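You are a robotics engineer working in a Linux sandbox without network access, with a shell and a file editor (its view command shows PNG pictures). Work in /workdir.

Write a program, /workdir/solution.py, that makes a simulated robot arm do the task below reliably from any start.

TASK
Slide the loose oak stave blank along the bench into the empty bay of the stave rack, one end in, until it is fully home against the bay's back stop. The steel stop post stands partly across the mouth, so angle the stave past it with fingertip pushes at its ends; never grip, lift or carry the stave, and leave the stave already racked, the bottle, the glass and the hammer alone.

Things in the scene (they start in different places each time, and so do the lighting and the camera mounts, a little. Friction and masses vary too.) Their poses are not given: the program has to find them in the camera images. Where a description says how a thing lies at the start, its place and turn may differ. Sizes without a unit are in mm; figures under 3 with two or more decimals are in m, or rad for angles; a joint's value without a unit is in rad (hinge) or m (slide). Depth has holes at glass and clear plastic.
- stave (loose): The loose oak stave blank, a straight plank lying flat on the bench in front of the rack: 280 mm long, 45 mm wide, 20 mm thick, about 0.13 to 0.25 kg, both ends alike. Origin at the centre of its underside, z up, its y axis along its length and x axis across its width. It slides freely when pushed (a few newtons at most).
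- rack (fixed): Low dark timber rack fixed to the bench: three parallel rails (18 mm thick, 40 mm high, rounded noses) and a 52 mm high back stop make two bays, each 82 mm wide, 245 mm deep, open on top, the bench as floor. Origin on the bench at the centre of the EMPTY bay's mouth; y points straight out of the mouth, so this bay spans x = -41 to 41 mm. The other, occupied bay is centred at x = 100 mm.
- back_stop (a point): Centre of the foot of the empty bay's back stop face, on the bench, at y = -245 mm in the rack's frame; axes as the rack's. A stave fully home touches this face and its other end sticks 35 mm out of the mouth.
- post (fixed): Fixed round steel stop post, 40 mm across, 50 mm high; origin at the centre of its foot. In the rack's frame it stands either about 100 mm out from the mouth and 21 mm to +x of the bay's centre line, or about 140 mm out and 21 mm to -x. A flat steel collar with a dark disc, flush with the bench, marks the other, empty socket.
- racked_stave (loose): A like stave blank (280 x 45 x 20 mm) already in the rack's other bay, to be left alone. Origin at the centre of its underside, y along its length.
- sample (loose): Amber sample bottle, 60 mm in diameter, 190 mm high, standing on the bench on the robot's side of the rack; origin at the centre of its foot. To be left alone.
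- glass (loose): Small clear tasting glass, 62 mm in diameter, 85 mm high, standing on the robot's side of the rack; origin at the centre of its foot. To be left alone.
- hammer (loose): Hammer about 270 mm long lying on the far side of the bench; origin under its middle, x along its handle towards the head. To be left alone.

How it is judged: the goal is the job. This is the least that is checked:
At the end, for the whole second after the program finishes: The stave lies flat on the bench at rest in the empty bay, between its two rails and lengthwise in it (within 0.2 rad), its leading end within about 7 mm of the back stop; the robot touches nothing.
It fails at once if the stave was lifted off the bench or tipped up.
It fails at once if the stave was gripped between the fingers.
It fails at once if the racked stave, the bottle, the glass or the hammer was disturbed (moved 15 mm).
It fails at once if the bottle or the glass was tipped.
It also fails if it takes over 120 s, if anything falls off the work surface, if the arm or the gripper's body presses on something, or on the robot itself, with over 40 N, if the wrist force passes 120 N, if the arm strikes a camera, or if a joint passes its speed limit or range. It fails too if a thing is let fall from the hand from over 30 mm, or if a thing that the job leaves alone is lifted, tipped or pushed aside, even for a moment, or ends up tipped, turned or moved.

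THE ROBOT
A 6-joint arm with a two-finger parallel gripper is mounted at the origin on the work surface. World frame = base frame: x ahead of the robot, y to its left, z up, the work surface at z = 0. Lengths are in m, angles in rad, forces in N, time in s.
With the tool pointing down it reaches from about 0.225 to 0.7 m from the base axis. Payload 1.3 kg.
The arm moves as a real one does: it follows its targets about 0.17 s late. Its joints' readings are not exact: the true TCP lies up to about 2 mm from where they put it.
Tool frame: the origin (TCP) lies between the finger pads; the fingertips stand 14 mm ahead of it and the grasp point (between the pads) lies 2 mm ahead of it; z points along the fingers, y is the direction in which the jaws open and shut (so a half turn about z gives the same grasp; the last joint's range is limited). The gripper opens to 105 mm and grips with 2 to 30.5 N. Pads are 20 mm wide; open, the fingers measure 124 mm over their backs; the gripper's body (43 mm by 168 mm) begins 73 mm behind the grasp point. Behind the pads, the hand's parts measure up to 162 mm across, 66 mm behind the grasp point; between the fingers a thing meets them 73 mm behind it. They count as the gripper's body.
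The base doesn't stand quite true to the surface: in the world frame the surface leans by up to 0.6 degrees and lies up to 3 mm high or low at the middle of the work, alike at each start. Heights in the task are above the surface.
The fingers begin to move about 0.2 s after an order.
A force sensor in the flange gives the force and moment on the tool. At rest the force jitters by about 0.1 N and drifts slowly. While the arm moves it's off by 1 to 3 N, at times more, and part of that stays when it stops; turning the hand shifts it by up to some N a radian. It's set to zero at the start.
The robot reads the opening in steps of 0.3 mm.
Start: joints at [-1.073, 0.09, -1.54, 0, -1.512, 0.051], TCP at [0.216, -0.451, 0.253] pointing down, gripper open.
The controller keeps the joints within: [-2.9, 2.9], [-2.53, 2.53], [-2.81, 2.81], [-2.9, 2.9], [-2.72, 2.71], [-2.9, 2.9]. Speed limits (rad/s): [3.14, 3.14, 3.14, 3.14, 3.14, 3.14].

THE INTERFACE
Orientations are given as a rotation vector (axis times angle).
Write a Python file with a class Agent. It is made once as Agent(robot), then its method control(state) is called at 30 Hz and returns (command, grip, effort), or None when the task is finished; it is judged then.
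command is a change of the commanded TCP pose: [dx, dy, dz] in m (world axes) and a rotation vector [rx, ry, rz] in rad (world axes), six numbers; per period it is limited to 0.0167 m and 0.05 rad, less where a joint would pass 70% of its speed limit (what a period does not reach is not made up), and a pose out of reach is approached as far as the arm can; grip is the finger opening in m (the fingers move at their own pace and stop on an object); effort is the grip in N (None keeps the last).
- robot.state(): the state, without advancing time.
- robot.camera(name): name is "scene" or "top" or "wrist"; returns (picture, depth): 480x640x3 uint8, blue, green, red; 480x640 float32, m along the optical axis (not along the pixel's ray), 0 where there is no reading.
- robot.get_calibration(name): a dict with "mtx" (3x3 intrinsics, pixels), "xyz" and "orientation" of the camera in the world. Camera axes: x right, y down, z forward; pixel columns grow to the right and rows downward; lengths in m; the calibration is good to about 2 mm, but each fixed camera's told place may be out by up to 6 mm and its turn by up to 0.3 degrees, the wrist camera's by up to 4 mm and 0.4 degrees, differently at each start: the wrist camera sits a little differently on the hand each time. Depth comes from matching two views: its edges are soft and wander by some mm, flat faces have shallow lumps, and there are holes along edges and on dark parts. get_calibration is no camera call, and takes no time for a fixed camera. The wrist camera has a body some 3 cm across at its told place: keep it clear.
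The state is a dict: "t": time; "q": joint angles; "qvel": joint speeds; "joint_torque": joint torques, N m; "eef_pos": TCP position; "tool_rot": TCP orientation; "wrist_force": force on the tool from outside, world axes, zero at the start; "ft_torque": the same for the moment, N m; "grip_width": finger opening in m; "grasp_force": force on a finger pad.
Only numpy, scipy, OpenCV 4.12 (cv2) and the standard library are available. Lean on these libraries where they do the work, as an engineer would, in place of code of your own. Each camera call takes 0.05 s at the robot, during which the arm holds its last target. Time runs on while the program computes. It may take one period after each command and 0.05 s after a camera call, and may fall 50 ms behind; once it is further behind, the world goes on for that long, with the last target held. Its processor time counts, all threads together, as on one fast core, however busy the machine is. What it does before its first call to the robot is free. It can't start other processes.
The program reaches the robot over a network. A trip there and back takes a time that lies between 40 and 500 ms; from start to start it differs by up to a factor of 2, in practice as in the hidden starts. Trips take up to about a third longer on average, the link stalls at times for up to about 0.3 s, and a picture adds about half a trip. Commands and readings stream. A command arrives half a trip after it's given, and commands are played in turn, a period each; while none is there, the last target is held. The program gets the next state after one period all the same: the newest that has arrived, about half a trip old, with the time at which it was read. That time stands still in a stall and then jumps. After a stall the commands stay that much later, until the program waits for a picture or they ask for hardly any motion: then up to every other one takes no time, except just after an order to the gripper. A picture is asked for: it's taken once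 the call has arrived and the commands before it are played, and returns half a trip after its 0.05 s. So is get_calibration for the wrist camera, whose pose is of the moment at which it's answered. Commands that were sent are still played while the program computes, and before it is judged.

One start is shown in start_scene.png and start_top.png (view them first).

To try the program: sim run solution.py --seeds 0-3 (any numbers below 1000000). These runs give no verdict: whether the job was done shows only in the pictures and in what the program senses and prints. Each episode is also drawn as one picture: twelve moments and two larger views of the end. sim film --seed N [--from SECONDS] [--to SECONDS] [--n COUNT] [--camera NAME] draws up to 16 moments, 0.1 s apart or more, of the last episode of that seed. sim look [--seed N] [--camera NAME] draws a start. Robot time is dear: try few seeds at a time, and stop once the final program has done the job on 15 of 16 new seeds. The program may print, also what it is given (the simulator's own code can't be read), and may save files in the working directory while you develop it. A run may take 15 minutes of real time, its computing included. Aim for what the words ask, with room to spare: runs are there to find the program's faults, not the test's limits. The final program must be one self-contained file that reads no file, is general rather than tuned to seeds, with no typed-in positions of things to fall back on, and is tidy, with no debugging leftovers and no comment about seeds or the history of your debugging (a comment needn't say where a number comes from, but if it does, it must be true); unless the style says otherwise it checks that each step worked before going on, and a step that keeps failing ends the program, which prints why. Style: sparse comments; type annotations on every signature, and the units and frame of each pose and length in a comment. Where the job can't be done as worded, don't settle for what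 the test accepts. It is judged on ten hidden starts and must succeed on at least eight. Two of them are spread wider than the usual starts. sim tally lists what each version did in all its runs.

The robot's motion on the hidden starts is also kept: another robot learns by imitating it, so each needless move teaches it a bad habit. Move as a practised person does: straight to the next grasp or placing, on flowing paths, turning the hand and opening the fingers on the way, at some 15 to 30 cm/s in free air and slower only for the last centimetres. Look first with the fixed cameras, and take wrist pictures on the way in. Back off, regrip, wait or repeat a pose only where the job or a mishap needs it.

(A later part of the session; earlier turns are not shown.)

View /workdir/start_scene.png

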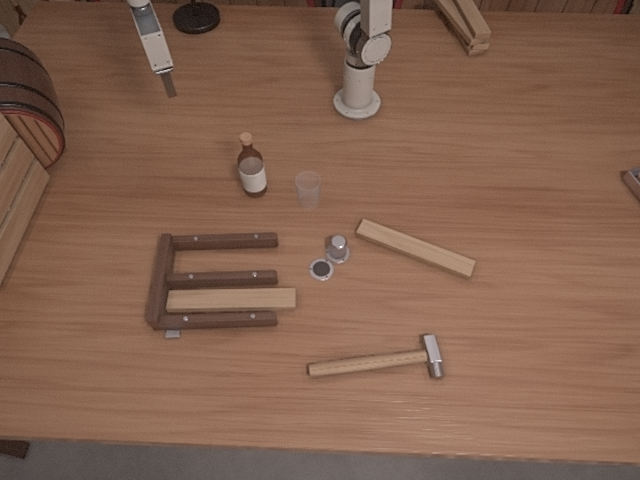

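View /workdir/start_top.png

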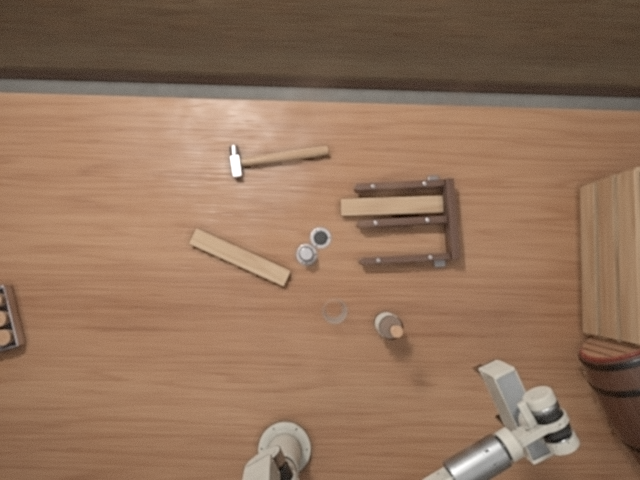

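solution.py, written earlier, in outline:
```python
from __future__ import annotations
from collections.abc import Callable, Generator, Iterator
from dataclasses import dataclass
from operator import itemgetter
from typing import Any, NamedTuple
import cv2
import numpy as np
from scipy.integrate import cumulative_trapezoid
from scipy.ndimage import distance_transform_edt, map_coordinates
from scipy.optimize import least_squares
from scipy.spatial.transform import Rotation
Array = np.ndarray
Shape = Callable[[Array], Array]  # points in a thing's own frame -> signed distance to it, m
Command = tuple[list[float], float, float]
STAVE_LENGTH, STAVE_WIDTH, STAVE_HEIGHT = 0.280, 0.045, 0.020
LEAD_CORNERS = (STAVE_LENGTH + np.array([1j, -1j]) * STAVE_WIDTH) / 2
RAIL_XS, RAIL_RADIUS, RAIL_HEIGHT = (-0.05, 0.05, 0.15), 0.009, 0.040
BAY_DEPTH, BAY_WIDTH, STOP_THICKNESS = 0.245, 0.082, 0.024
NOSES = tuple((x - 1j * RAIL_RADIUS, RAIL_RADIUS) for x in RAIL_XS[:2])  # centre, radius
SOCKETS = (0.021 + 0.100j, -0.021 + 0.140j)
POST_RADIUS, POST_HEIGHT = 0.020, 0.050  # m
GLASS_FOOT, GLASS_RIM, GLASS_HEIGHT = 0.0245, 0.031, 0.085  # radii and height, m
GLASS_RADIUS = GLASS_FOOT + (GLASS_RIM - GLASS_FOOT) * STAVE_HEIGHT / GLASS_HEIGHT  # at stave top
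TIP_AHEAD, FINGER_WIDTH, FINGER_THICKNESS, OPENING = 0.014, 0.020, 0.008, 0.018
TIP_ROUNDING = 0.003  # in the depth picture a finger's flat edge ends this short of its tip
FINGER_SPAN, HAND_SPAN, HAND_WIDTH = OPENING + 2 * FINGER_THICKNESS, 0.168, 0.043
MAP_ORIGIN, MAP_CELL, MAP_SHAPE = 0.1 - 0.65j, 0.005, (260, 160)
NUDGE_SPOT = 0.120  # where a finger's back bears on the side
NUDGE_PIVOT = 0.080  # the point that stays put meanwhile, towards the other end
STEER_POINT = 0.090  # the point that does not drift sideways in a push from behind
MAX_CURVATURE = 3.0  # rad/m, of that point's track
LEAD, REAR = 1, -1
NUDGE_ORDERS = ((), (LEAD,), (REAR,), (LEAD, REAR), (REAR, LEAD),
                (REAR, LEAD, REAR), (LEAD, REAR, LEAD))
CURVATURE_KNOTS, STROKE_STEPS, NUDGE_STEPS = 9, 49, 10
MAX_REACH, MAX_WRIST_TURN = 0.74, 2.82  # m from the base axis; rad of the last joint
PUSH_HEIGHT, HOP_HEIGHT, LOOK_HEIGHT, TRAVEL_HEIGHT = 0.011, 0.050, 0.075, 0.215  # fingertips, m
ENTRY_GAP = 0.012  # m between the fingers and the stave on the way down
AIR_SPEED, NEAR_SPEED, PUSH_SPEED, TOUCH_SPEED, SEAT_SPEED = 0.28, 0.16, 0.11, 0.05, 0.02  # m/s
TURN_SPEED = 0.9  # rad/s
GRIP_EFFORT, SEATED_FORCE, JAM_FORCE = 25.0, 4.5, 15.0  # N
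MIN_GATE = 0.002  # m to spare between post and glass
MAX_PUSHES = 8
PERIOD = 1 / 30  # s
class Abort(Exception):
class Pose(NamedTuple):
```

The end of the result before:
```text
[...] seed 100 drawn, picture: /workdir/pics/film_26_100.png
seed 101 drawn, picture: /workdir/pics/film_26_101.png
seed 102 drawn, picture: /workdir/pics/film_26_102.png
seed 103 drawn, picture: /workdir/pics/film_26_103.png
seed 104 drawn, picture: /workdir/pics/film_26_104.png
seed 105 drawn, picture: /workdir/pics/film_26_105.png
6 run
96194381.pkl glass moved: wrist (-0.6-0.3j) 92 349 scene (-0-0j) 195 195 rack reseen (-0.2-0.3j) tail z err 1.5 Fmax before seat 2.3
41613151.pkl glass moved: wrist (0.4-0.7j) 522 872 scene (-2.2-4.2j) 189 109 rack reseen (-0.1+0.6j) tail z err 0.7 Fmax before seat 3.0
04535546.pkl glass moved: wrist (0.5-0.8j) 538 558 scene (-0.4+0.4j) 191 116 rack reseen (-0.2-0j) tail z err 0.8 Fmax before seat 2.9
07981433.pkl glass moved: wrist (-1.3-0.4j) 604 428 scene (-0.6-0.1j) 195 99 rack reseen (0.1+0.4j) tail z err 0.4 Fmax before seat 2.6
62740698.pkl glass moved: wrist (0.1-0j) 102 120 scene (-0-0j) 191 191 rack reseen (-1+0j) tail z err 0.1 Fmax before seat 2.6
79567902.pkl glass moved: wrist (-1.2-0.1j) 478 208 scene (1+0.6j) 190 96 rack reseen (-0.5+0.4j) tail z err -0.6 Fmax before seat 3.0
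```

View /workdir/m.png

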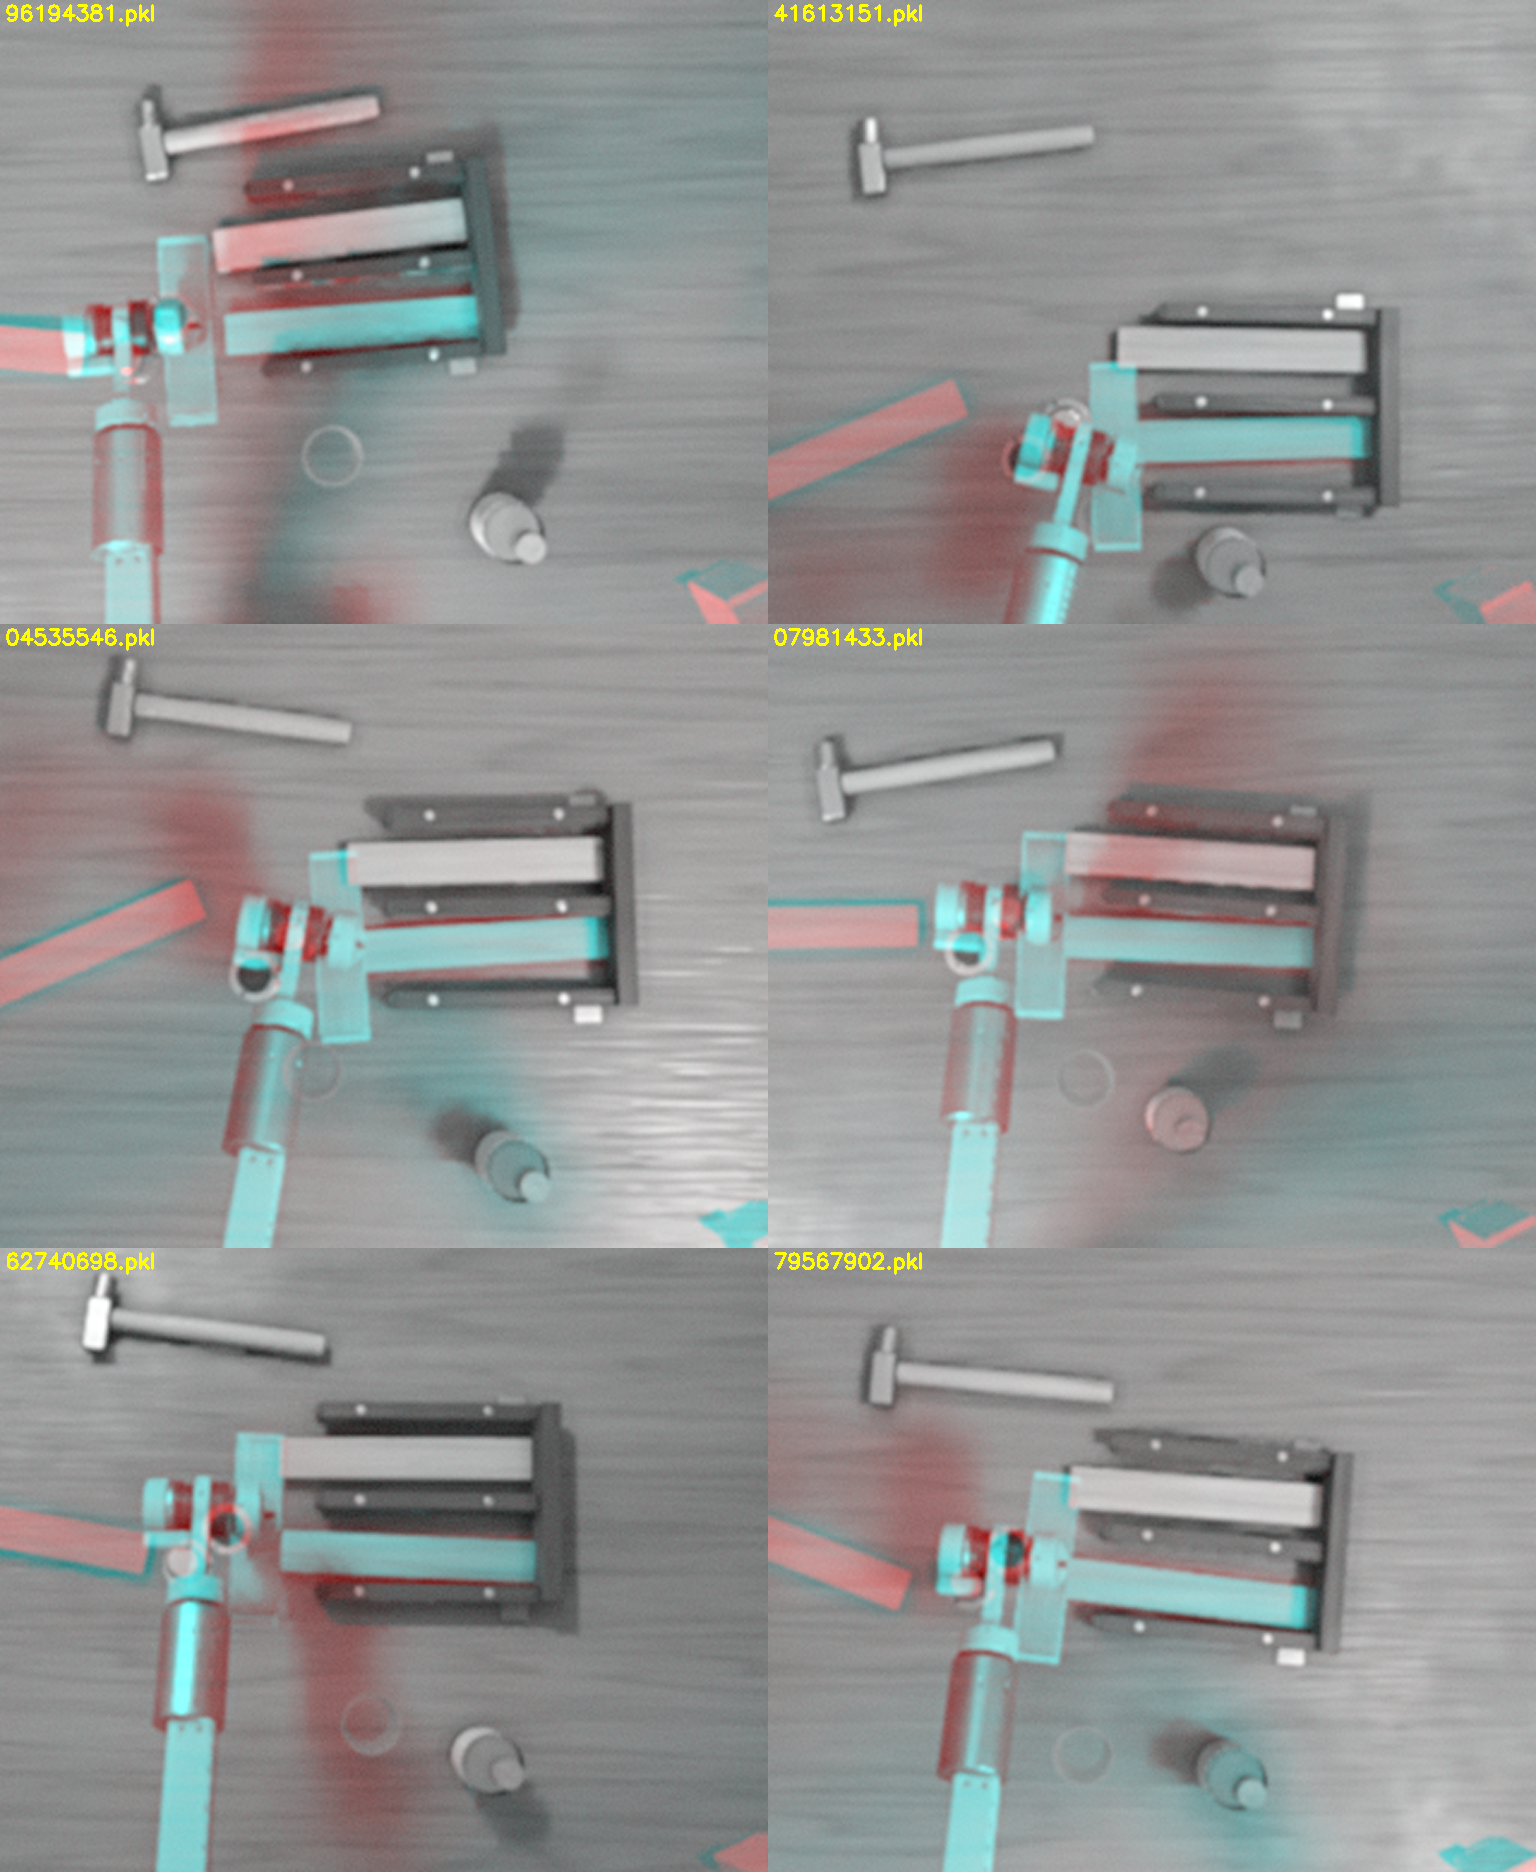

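```bash
cd /workdir; f=$(sim film --seed 102 --from 14.4 --to 15.9 --n 12 --camera wrist | grep -o '/workdir.*png'); cp $f m3.png; mv data/r_* old/; sim run dbg.py --seeds 106-111 | grep -v "mount\|drawn"; python3 ev.py
```

View /workdir/m3.png

View /workdir/m.png

```text
seed 106: ran (19.41 s, 0.64 s of it while the program computed)
  peaks (forces smoothed over 0.04 s; joint_speed as a share of its limit): {'wrist_N': 7.06, 'joint_speed': 0.3}
  printed:
    glass (-255.2-82.8j) gate 193.9
    rack (0.628-0.075j) -0.017 shift (-0.9+3j) post (-24.7+137.2j) (-23.8+137.6j) z -2.5
    plan from (-28.3,352.7,-11.6) L ['(3.6,352.7,11.4)', '(-10.6,-105.0,-1.1)'] post gap 5.5 glass gap 196.4
    t 9.3083 done True seen (0.9,352.2,13.3) z -6.3 used -4.3
    plan from (0.9,352.2,13.3) - ['(-10.7,-105.0,-1.0)'] post gap 5.5 glass gap 196.3
    t 17.0167 done True seen (-13.5,-105.3,-1.7) z -2.6 used -2.5
     in hand (7.8-0.9j) -0.013 gap -0.9
    The stave is home.
seed 107: ran (23.57 s, 0.57 s of it while the program computed)
  peaks (forces smoothed over 0.04 s; joint_speed as a share of its limit): {'wrist_N': 9.75, 'joint_speed': 0.27}
  printed:
    glass (-136.5+20j) gate 91.8
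    rack (0.48-0.12j) 0.05 shift (-0.7+6.6j) post (-19.6+137.9j) (-20.2+136.1j) z -2.3
    plan from (-18.7,316.2,12.2) LT ['(2.2,323.9,28.3)', '(40.0,333.5,0.1)', '(-9.4,-105.0,-1.6)'] post gap 5.2 glass gap 81.9
    t 8.975 done True seen (0.2,323.2,30.4) z -3.1 used -4.0
    plan from (0.2,323.2,30.4) T ['(40.0,334.2,0.5)', '(-9.3,-105.0,-1.6)'] post gap 5.4 glass gap 82.2
    t 12.9333 done True seen (38.6,333.1,-0.6) z -5.8 used -3.1
    plan from (38.6,333.1,-0.6) - ['(-9.5,-105.0,-1.5)'] post gap 5.3 glass gap 81.8
    t 20.5583 done True seen (-8.3,-104.9,-1.3) z -1.6 used -2.3
     in hand (7.4+0.7j) 0.004 gap -0.4
    The stave is home.
seed 108: ran (20.27 s, 0.5 s of it while the program computed)
  peaks (forces smoothed over 0.04 s; joint_speed as a share of its limit): {'wrist_N': 10.21, 'joint_speed': 0.25}
  printed:
    glass (-113.8+55j) gate 47.9
    rack (0.462-0.169j) -0.037 shift (-1.8+3.9j) post (18.7+97.4j) (20.1+96.7j) z -2.4
    plan from (2.4,331.9,28.6) L ['(-39.1,322.2,-2.3)', '(6.2,-105.2,3.5)'] post gap 3.9 glass gap 36.7
    t 9.45 done True seen (-36.7,321.0,-3.3) z -5.2 used -4.0
    plan from (-36.7,321.0,-3.3) - ['(6.4,-105.2,3.4)'] post gap 3.9 glass gap 36.6
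    t 17.1667 done True seen (7.7,-104.1,2.9) z -2.5 used -2.4
     in hand (7.2+2.5j) -0.008 gap -0.0
    The stave is home.
seed 109: ran (18.91 s, 0.59 s of it while the program computed)
  peaks (forces smoothed over 0.04 s; joint_speed as a share of its limit): {'wrist_N': 9.9, 'joint_speed': 0.27}
  printed:
    glass (-120.6+6.3j) gate 63.0
    rack (0.454-0.122j) -0.046 shift (-1+11j) post (16.7+99j) (21.7+97j) z -1.6
    plan from (-2.6,345.2,15.2) L ['(-30.5,342.7,-5.0)', '(6.2,-105.1,3.3)'] post gap 4.3 glass gap 56.5
    t 8.7667 done True seen (-28.6,338.0,-5.9) z -5.5 used -4.0
    plan from (-28.6,338.0,-5.9) - ['(6.2,-105.1,3.3)'] post gap 4.3 glass gap 56.5
    t 16.4 done True seen (8.0,-103.6,3.1) z -1.6 used -1.6
     in hand (6.8+2.4j) -0.004 gap 0.4
    The stave is home.
seed 110: ran (22.72 s, 0.59 s of it while the program computed)
  peaks (forces smoothed over 0.04 s; joint_speed as a share of its limit): {'wrist_N': 11.4, 'joint_speed': 0.3}
  printed:
    glass (-85.8+57.2j) gate 46.9
    rack (0.49-0.161j) 0.001 shift (10.4+0.8j) post (-20.7+136.5j) (-20.3+136.2j) z -1.7
    plan from (-14.6,317.4,-0.4) LT ['(10.3,321.2,17.7)', '(30.5,324.8,3.0)', '(-9.6,-105.0,-1.5)'] post gap 5.4 glass gap 35.1
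    t 8.75 done True seen (9.3,321.3,18.6) z -3.9 used -3.2
    plan from (9.3,321.3,18.6) T ['(30.6,325.4,3.0)', '(-9.6,-105.0,-1.5)'] post gap 5.4 glass gap 35.1
    t 12.2667 done True seen (30.0,324.3,2.5) z -5.5 used -3.9
    plan from (30.0,324.3,2.5) - ['(-9.7,-105.0,-1.4)'] post gap 5.4 glass gap 35.0
    t 19.7417 done True seen (-10.3,-103.8,-1.9) z -2.1 used -1.7
     in hand (6.3+0.6j) -0.009 gap 0.6
    The stave is home.
seed 111: ran (18.41 s, 0.46 s of it while the program computed)
  peaks (forces smoothed over 0.04 s; joint_speed as a share of its limit): {'wrist_N': 12.22, 'joint_speed': 0.32}
  printed:
    glass (-88.3+167.1j) gate 7.2
    rack (0.415-0.252j) 0.033 shift (-0.3+6.9j) post (21.2+98.9j) (20.7+96.3j) z -1.0
    plan from (12.0,320.0,-5.3) L ['(3.1,321.4,-11.7)', '(4.2,-105.3,4.3)'] post gap 1.9 glass gap 5.0
    t 8.0833 done True seen (4.3,318.6,-10.9) z -3.5 used -2.4
    plan from (4.3,318.6,-10.9) - ['(3.8,-105.3,4.4)'] post gap 1.7 glass gap 5.0
    t 15.55 done True seen (6.0,-103.4,4.6) z -1.6 used -1.0
     in hand (6.9+1.9j) 0.003 gap 0.3
    The stave is home.
6 run
05168619.pkl glass moved: wrist (-1.4-0.4j) 610 600 scene (-0.2-1.5j) 188 114 rack reseen (0.5+0.4j) tail z err -0.2 Fmax before seat 2.5
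37672530.pkl glass moved: wrist 0.1j 538 732 scene (-1.1-0.4j) 189 86 rack reseen (-0.3+0j) tail z err 0.0 Fmax before seat 2.9
20114594.pkl glass moved: wrist (0.5-0j) 0 0 scene 0j 193 193 rack reseen (-0.5+0j) tail z err 0.6 Fmax before seat 2.6
76057046.pkl glass moved: wrist (-0.9-0.2j) 582 546 scene (-0.4-0.3j) 192 113 rack reseen (-2-0.4j) tail z err -2.9 Fmax before seat 2.3
68846651.pkl glass moved: wrist (-0.8+2.4j) 460 90 scene 0j 190 190 rack reseen (-1.2+0.2j) tail z err -0.9 Fmax before seat 2.7
96004677.pkl glass moved: wrist (0.3-0.9j) 459 954 scene (0.5-2.8j) 197 82 rack reseen (-0.5+0.8j) tail z err -1.1 Fmax before seat 3.6
```

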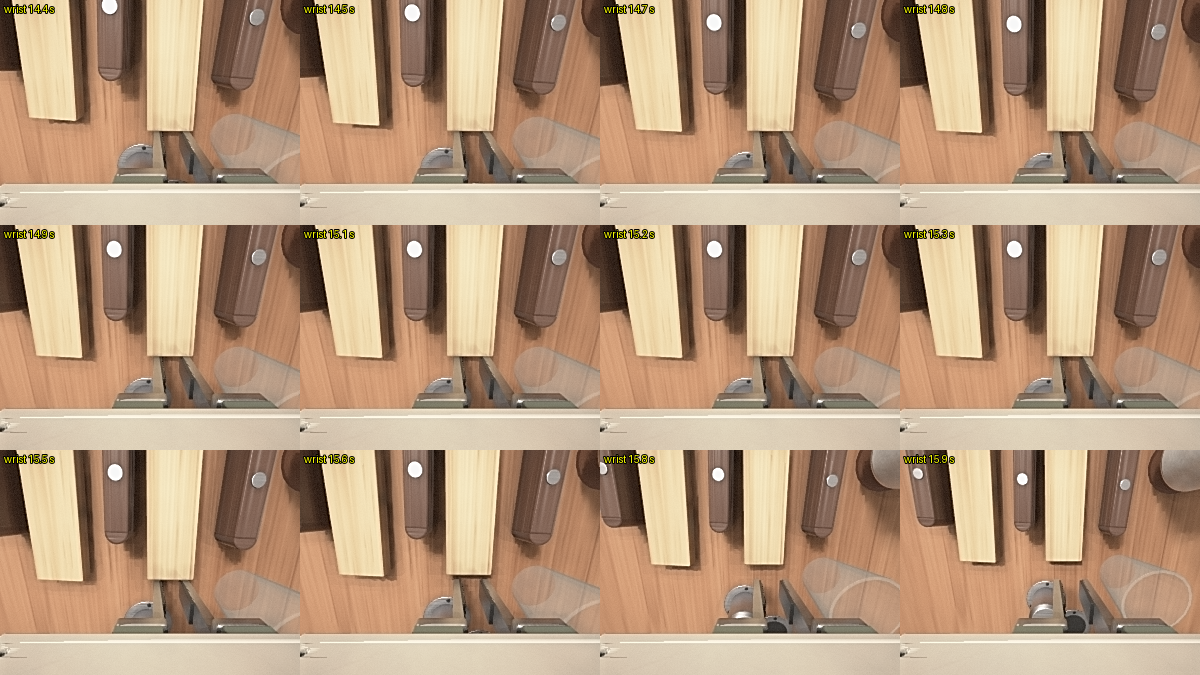

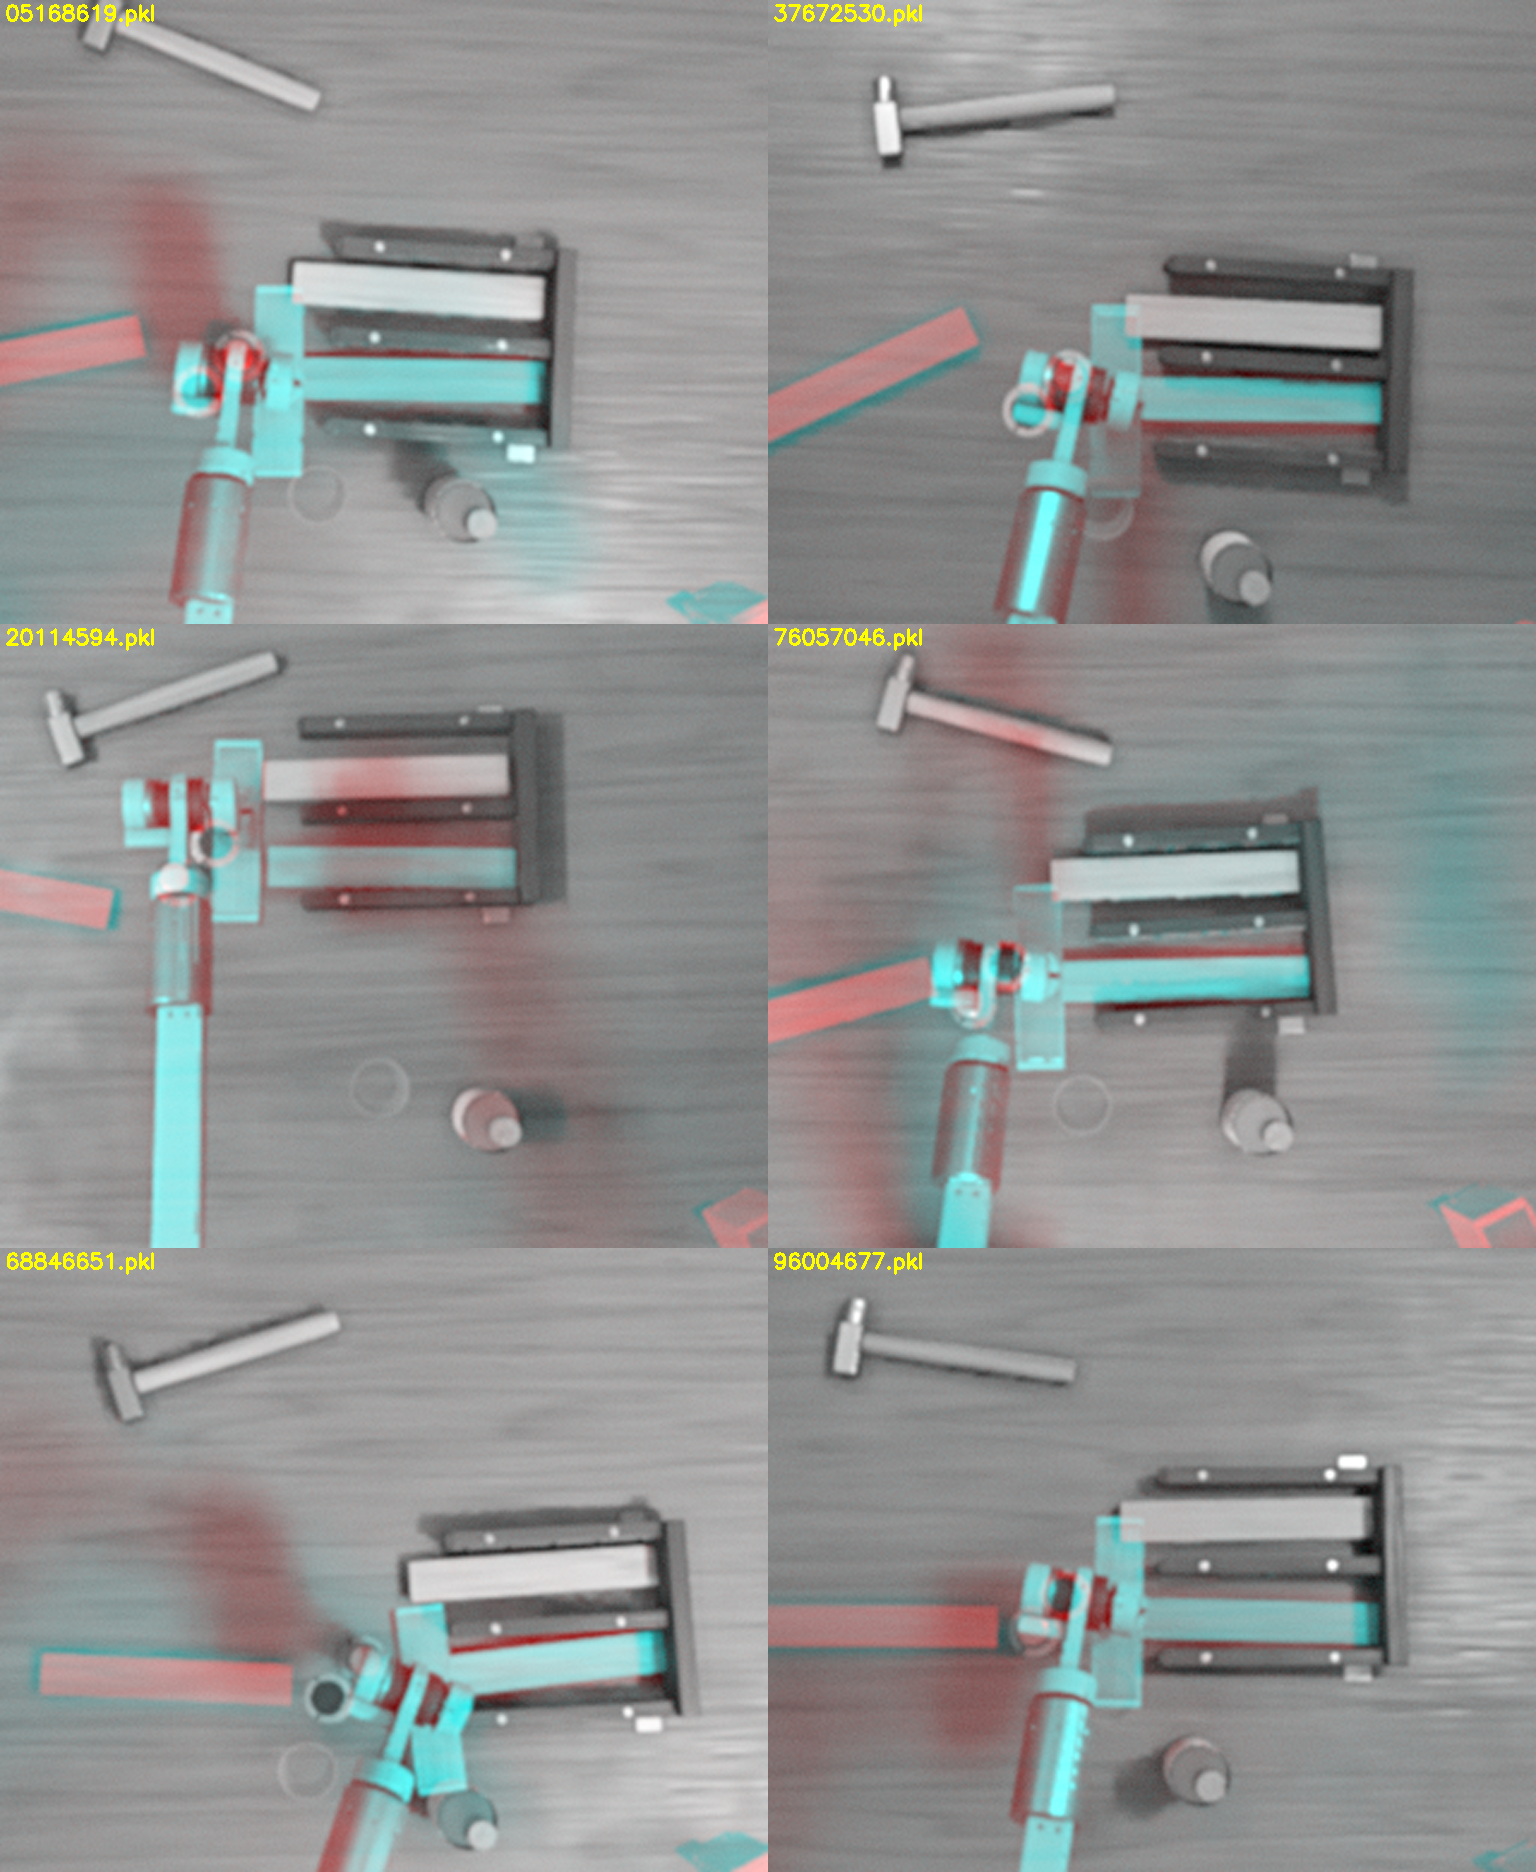

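```bash
cd /workdir; python3 - <<'E'
from solution import *
import pickle,glob
log,pics,info=pickle.load(open(glob.glob('data/r_*68846651.pkl')[0],'rb'));rack=Pose(*info['rack'])
cal={p[1]:p[2] for p in pics if p[0]=='cal'};get=lambda n:[p for p in pics if p[0]==n]
fv=lambda n,i:View(get(n)[i][1][1],pixel_rays(cal[n]['mtx']),cal[n]['xyz'],Rotation.from_rotvec(cal[n]['orientation']))
sc,_=survey(fv('top',0));c=-.13+0j
for i,r in((0,.08),(-1,.022)):
    v=fv('top',i);g=sc.rack.inward(v.ground[abs(v.height-.19)<.008]);c=g[abs(g-c)<r].mean();print('cork',np.round(c*1000,1))
print('min gap body-bottle',min(box(np.array(Pose(complex(*l[1][:2]),l[1][3]).inward(rack.outward(c))),.043,.168) for l in log if l[1][2]<.12)-.03)
print('rmax',[round(max(np.hypot(*l[0]['eef_pos'][:2]) for l in pickle.load(open(f,'rb'))[0]),3) for f in glob.glob('data/r_*')])
E
md5sum solution.py; sim run solution.py --seeds 112-115 | tee o.txt; python3 -c "
import cv2,re,numpy as np
im=[cv2.resize(cv2.imread(f),None,fx=.8,fy=.8,interpolation=3) for f in re.findall('/workdir.*png',open('o.txt').read())]
cv2.imwrite('m.png',np.vstack([np.hstack(im[:2]),np.hstack(im[2:])]))"; sim tally
```

View /workdir/m.png

```text
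cork (-140.3+10.1j)
cork (-140+9.6j)
min gap body-bottle 0.01974370815605582
rmax [np.float64(0.749), np.float64(0.583), np.float64(0.601), np.float64(0.625), np.float64(0.5), np.float64(0.609)]
3769cea797299fed9cc684ec6d1a42c4  solution.py
seed 112: ran (18.25 s, 0.51 s of it while the program computed)
  peaks (forces smoothed over 0.04 s; joint_speed as a share of its limit): {'wrist_N': 9.66, 'joint_speed': 0.24}
  printed:
    The stave is home.
seed 113: ran (25.27 s, 0.89 s of it while the program computed)
  peaks (forces smoothed over 0.04 s; joint_speed as a share of its limit): {'wrist_N': 7.84, 'joint_speed': 0.46}
  printed:
    The stave is home.
seed 114: ran (14.81 s, 0.44 s of it while the program computed)
  peaks (forces smoothed over 0.04 s; joint_speed as a share of its limit): {'wrist_N': 10.35, 'joint_speed': 0.32}
  printed:
    The stave is home.
seed 115: ran (15.47 s, 0.47 s of it while the program computed)
  peaks (forces smoothed over 0.04 s; joint_speed as a share of its limit): {'wrist_N': 11.61, 'joint_speed': 0.29}
  printed:
    The stave is home.
seed 112 drawn, picture: /workdir/pics/film_36_112.png
seed 113 drawn, picture: /workdir/pics/film_36_113.png
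seed 114 drawn, picture: /workdir/pics/film_36_114.png
seed 115 drawn, picture: /workdir/pics/film_36_115.png
4 run
version 1, grab.py: 6 runs, on seeds 1-6; peak wrist force 0 N, highest fall 0 mm, largest shift of a thing to be left alone 0 mm
version 2, exp.py: 1 runs, on seeds 5; peak wrist force 1 N, highest fall 0 mm, largest shift of a thing to be left alone 0 mm
version 3, dbg.py: 2 runs, on seeds 3,12; peak wrist force 7 N, highest fall 0 mm, largest shift of a thing to be left alone 0 mm
version 4, look.py: 3 runs, on seeds 37,41,56; peak wrist force 1 N, highest fall 0 mm, largest shift of a thing to be left alone 0 mm
version 5, dbg.py: 4 runs, on seeds 33,41,45,56; peak wrist force 10 N, highest fall 0 mm, largest shift of a thing to be left alone 0 mm
version 6, dbg.py: 4 runs, on seeds 1,20,37,56; peak wrist force 11 N, highest fall 0 mm, largest shift of a thing to be left alone 0 mm
version 7, dbg.py: 12 runs, on seeds 100-111; peak wrist force 14 N, highest fall 0 mm, largest shift of a thing to be left alone 0 mm
version 8, solution.py as it stands: 4 runs, on seeds 112-115; peak wrist force 12 N, highest fall 0 mm, largest shift of a thing to be left alone 0 mm
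```

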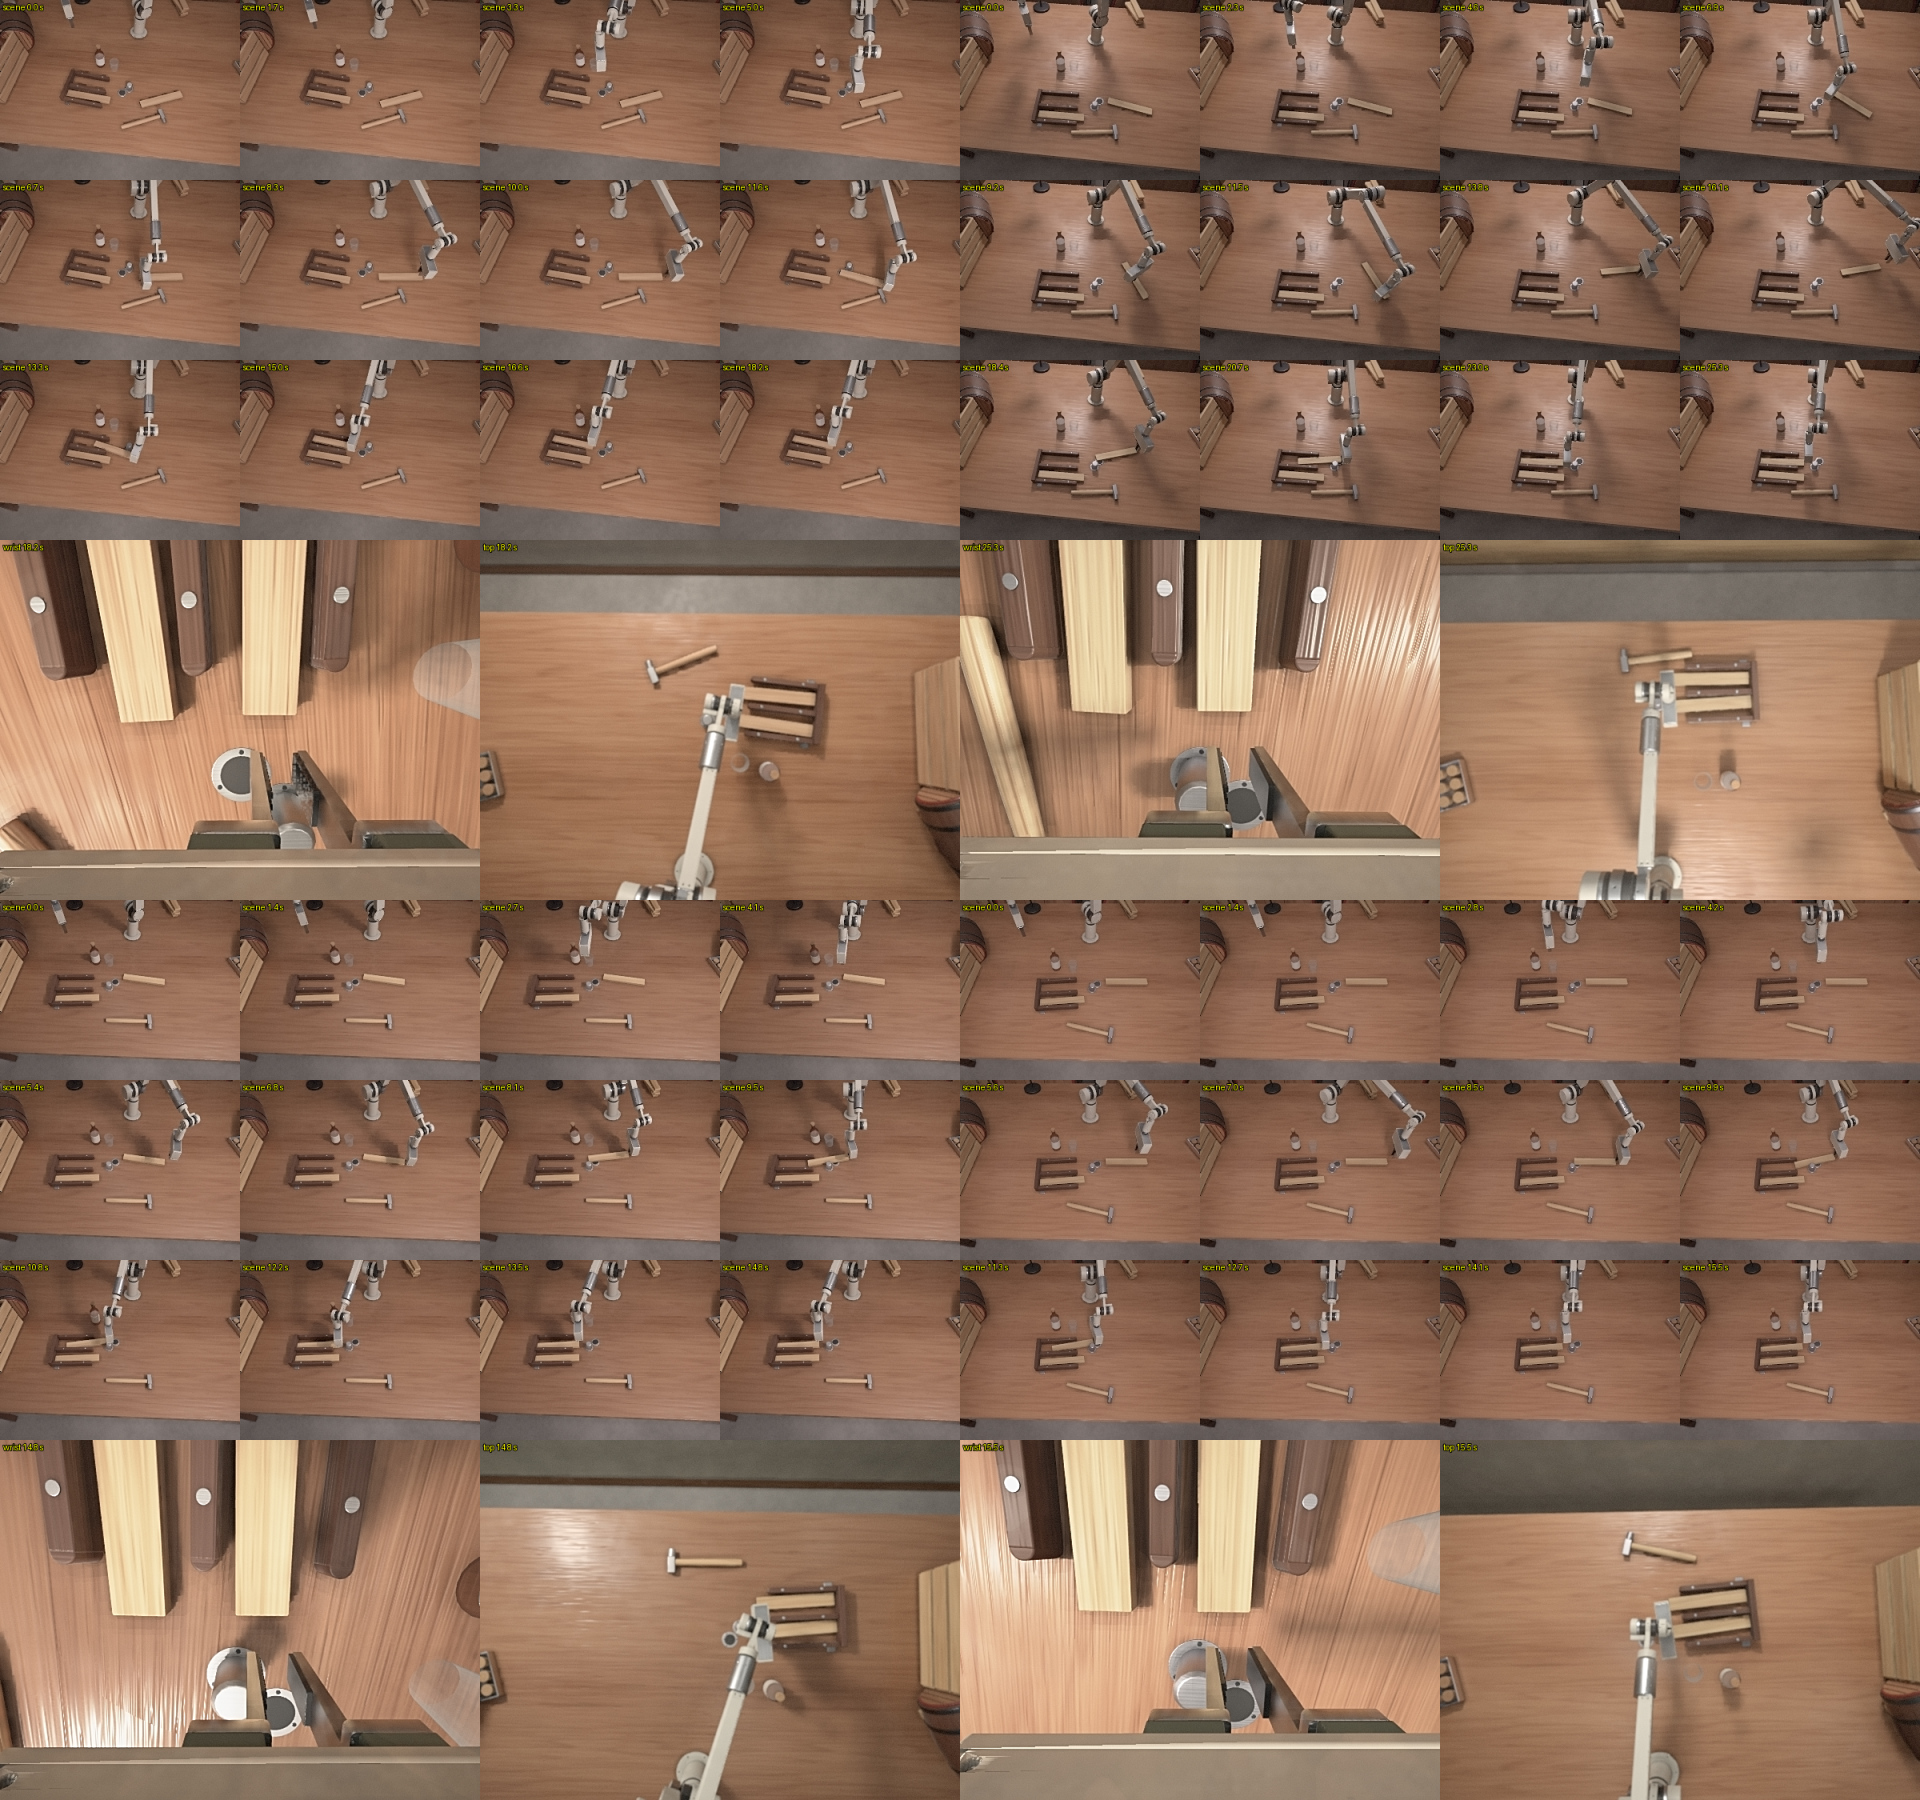

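```bash
cd /workdir; rm -rf data old __pycache__ base.py dbg.py dbg_tail.py ev.py exp.py exp_tail.py grab.py look.py mc.py t[1-7].py v[1-3].py m.png m2.png m3.png o.txt looks.txt; ls; md5sum solution.py; grep -n -i "seed\|pickle\|open(\|print" solution.py
```

```text
pics
solution.py
start_scene.png
start_top.png
3769cea797299fed9cc684ec6d1a42c4  solution.py
551:            print(f"Stopped: {reason}.")
577:                print("The stave is home.")
```

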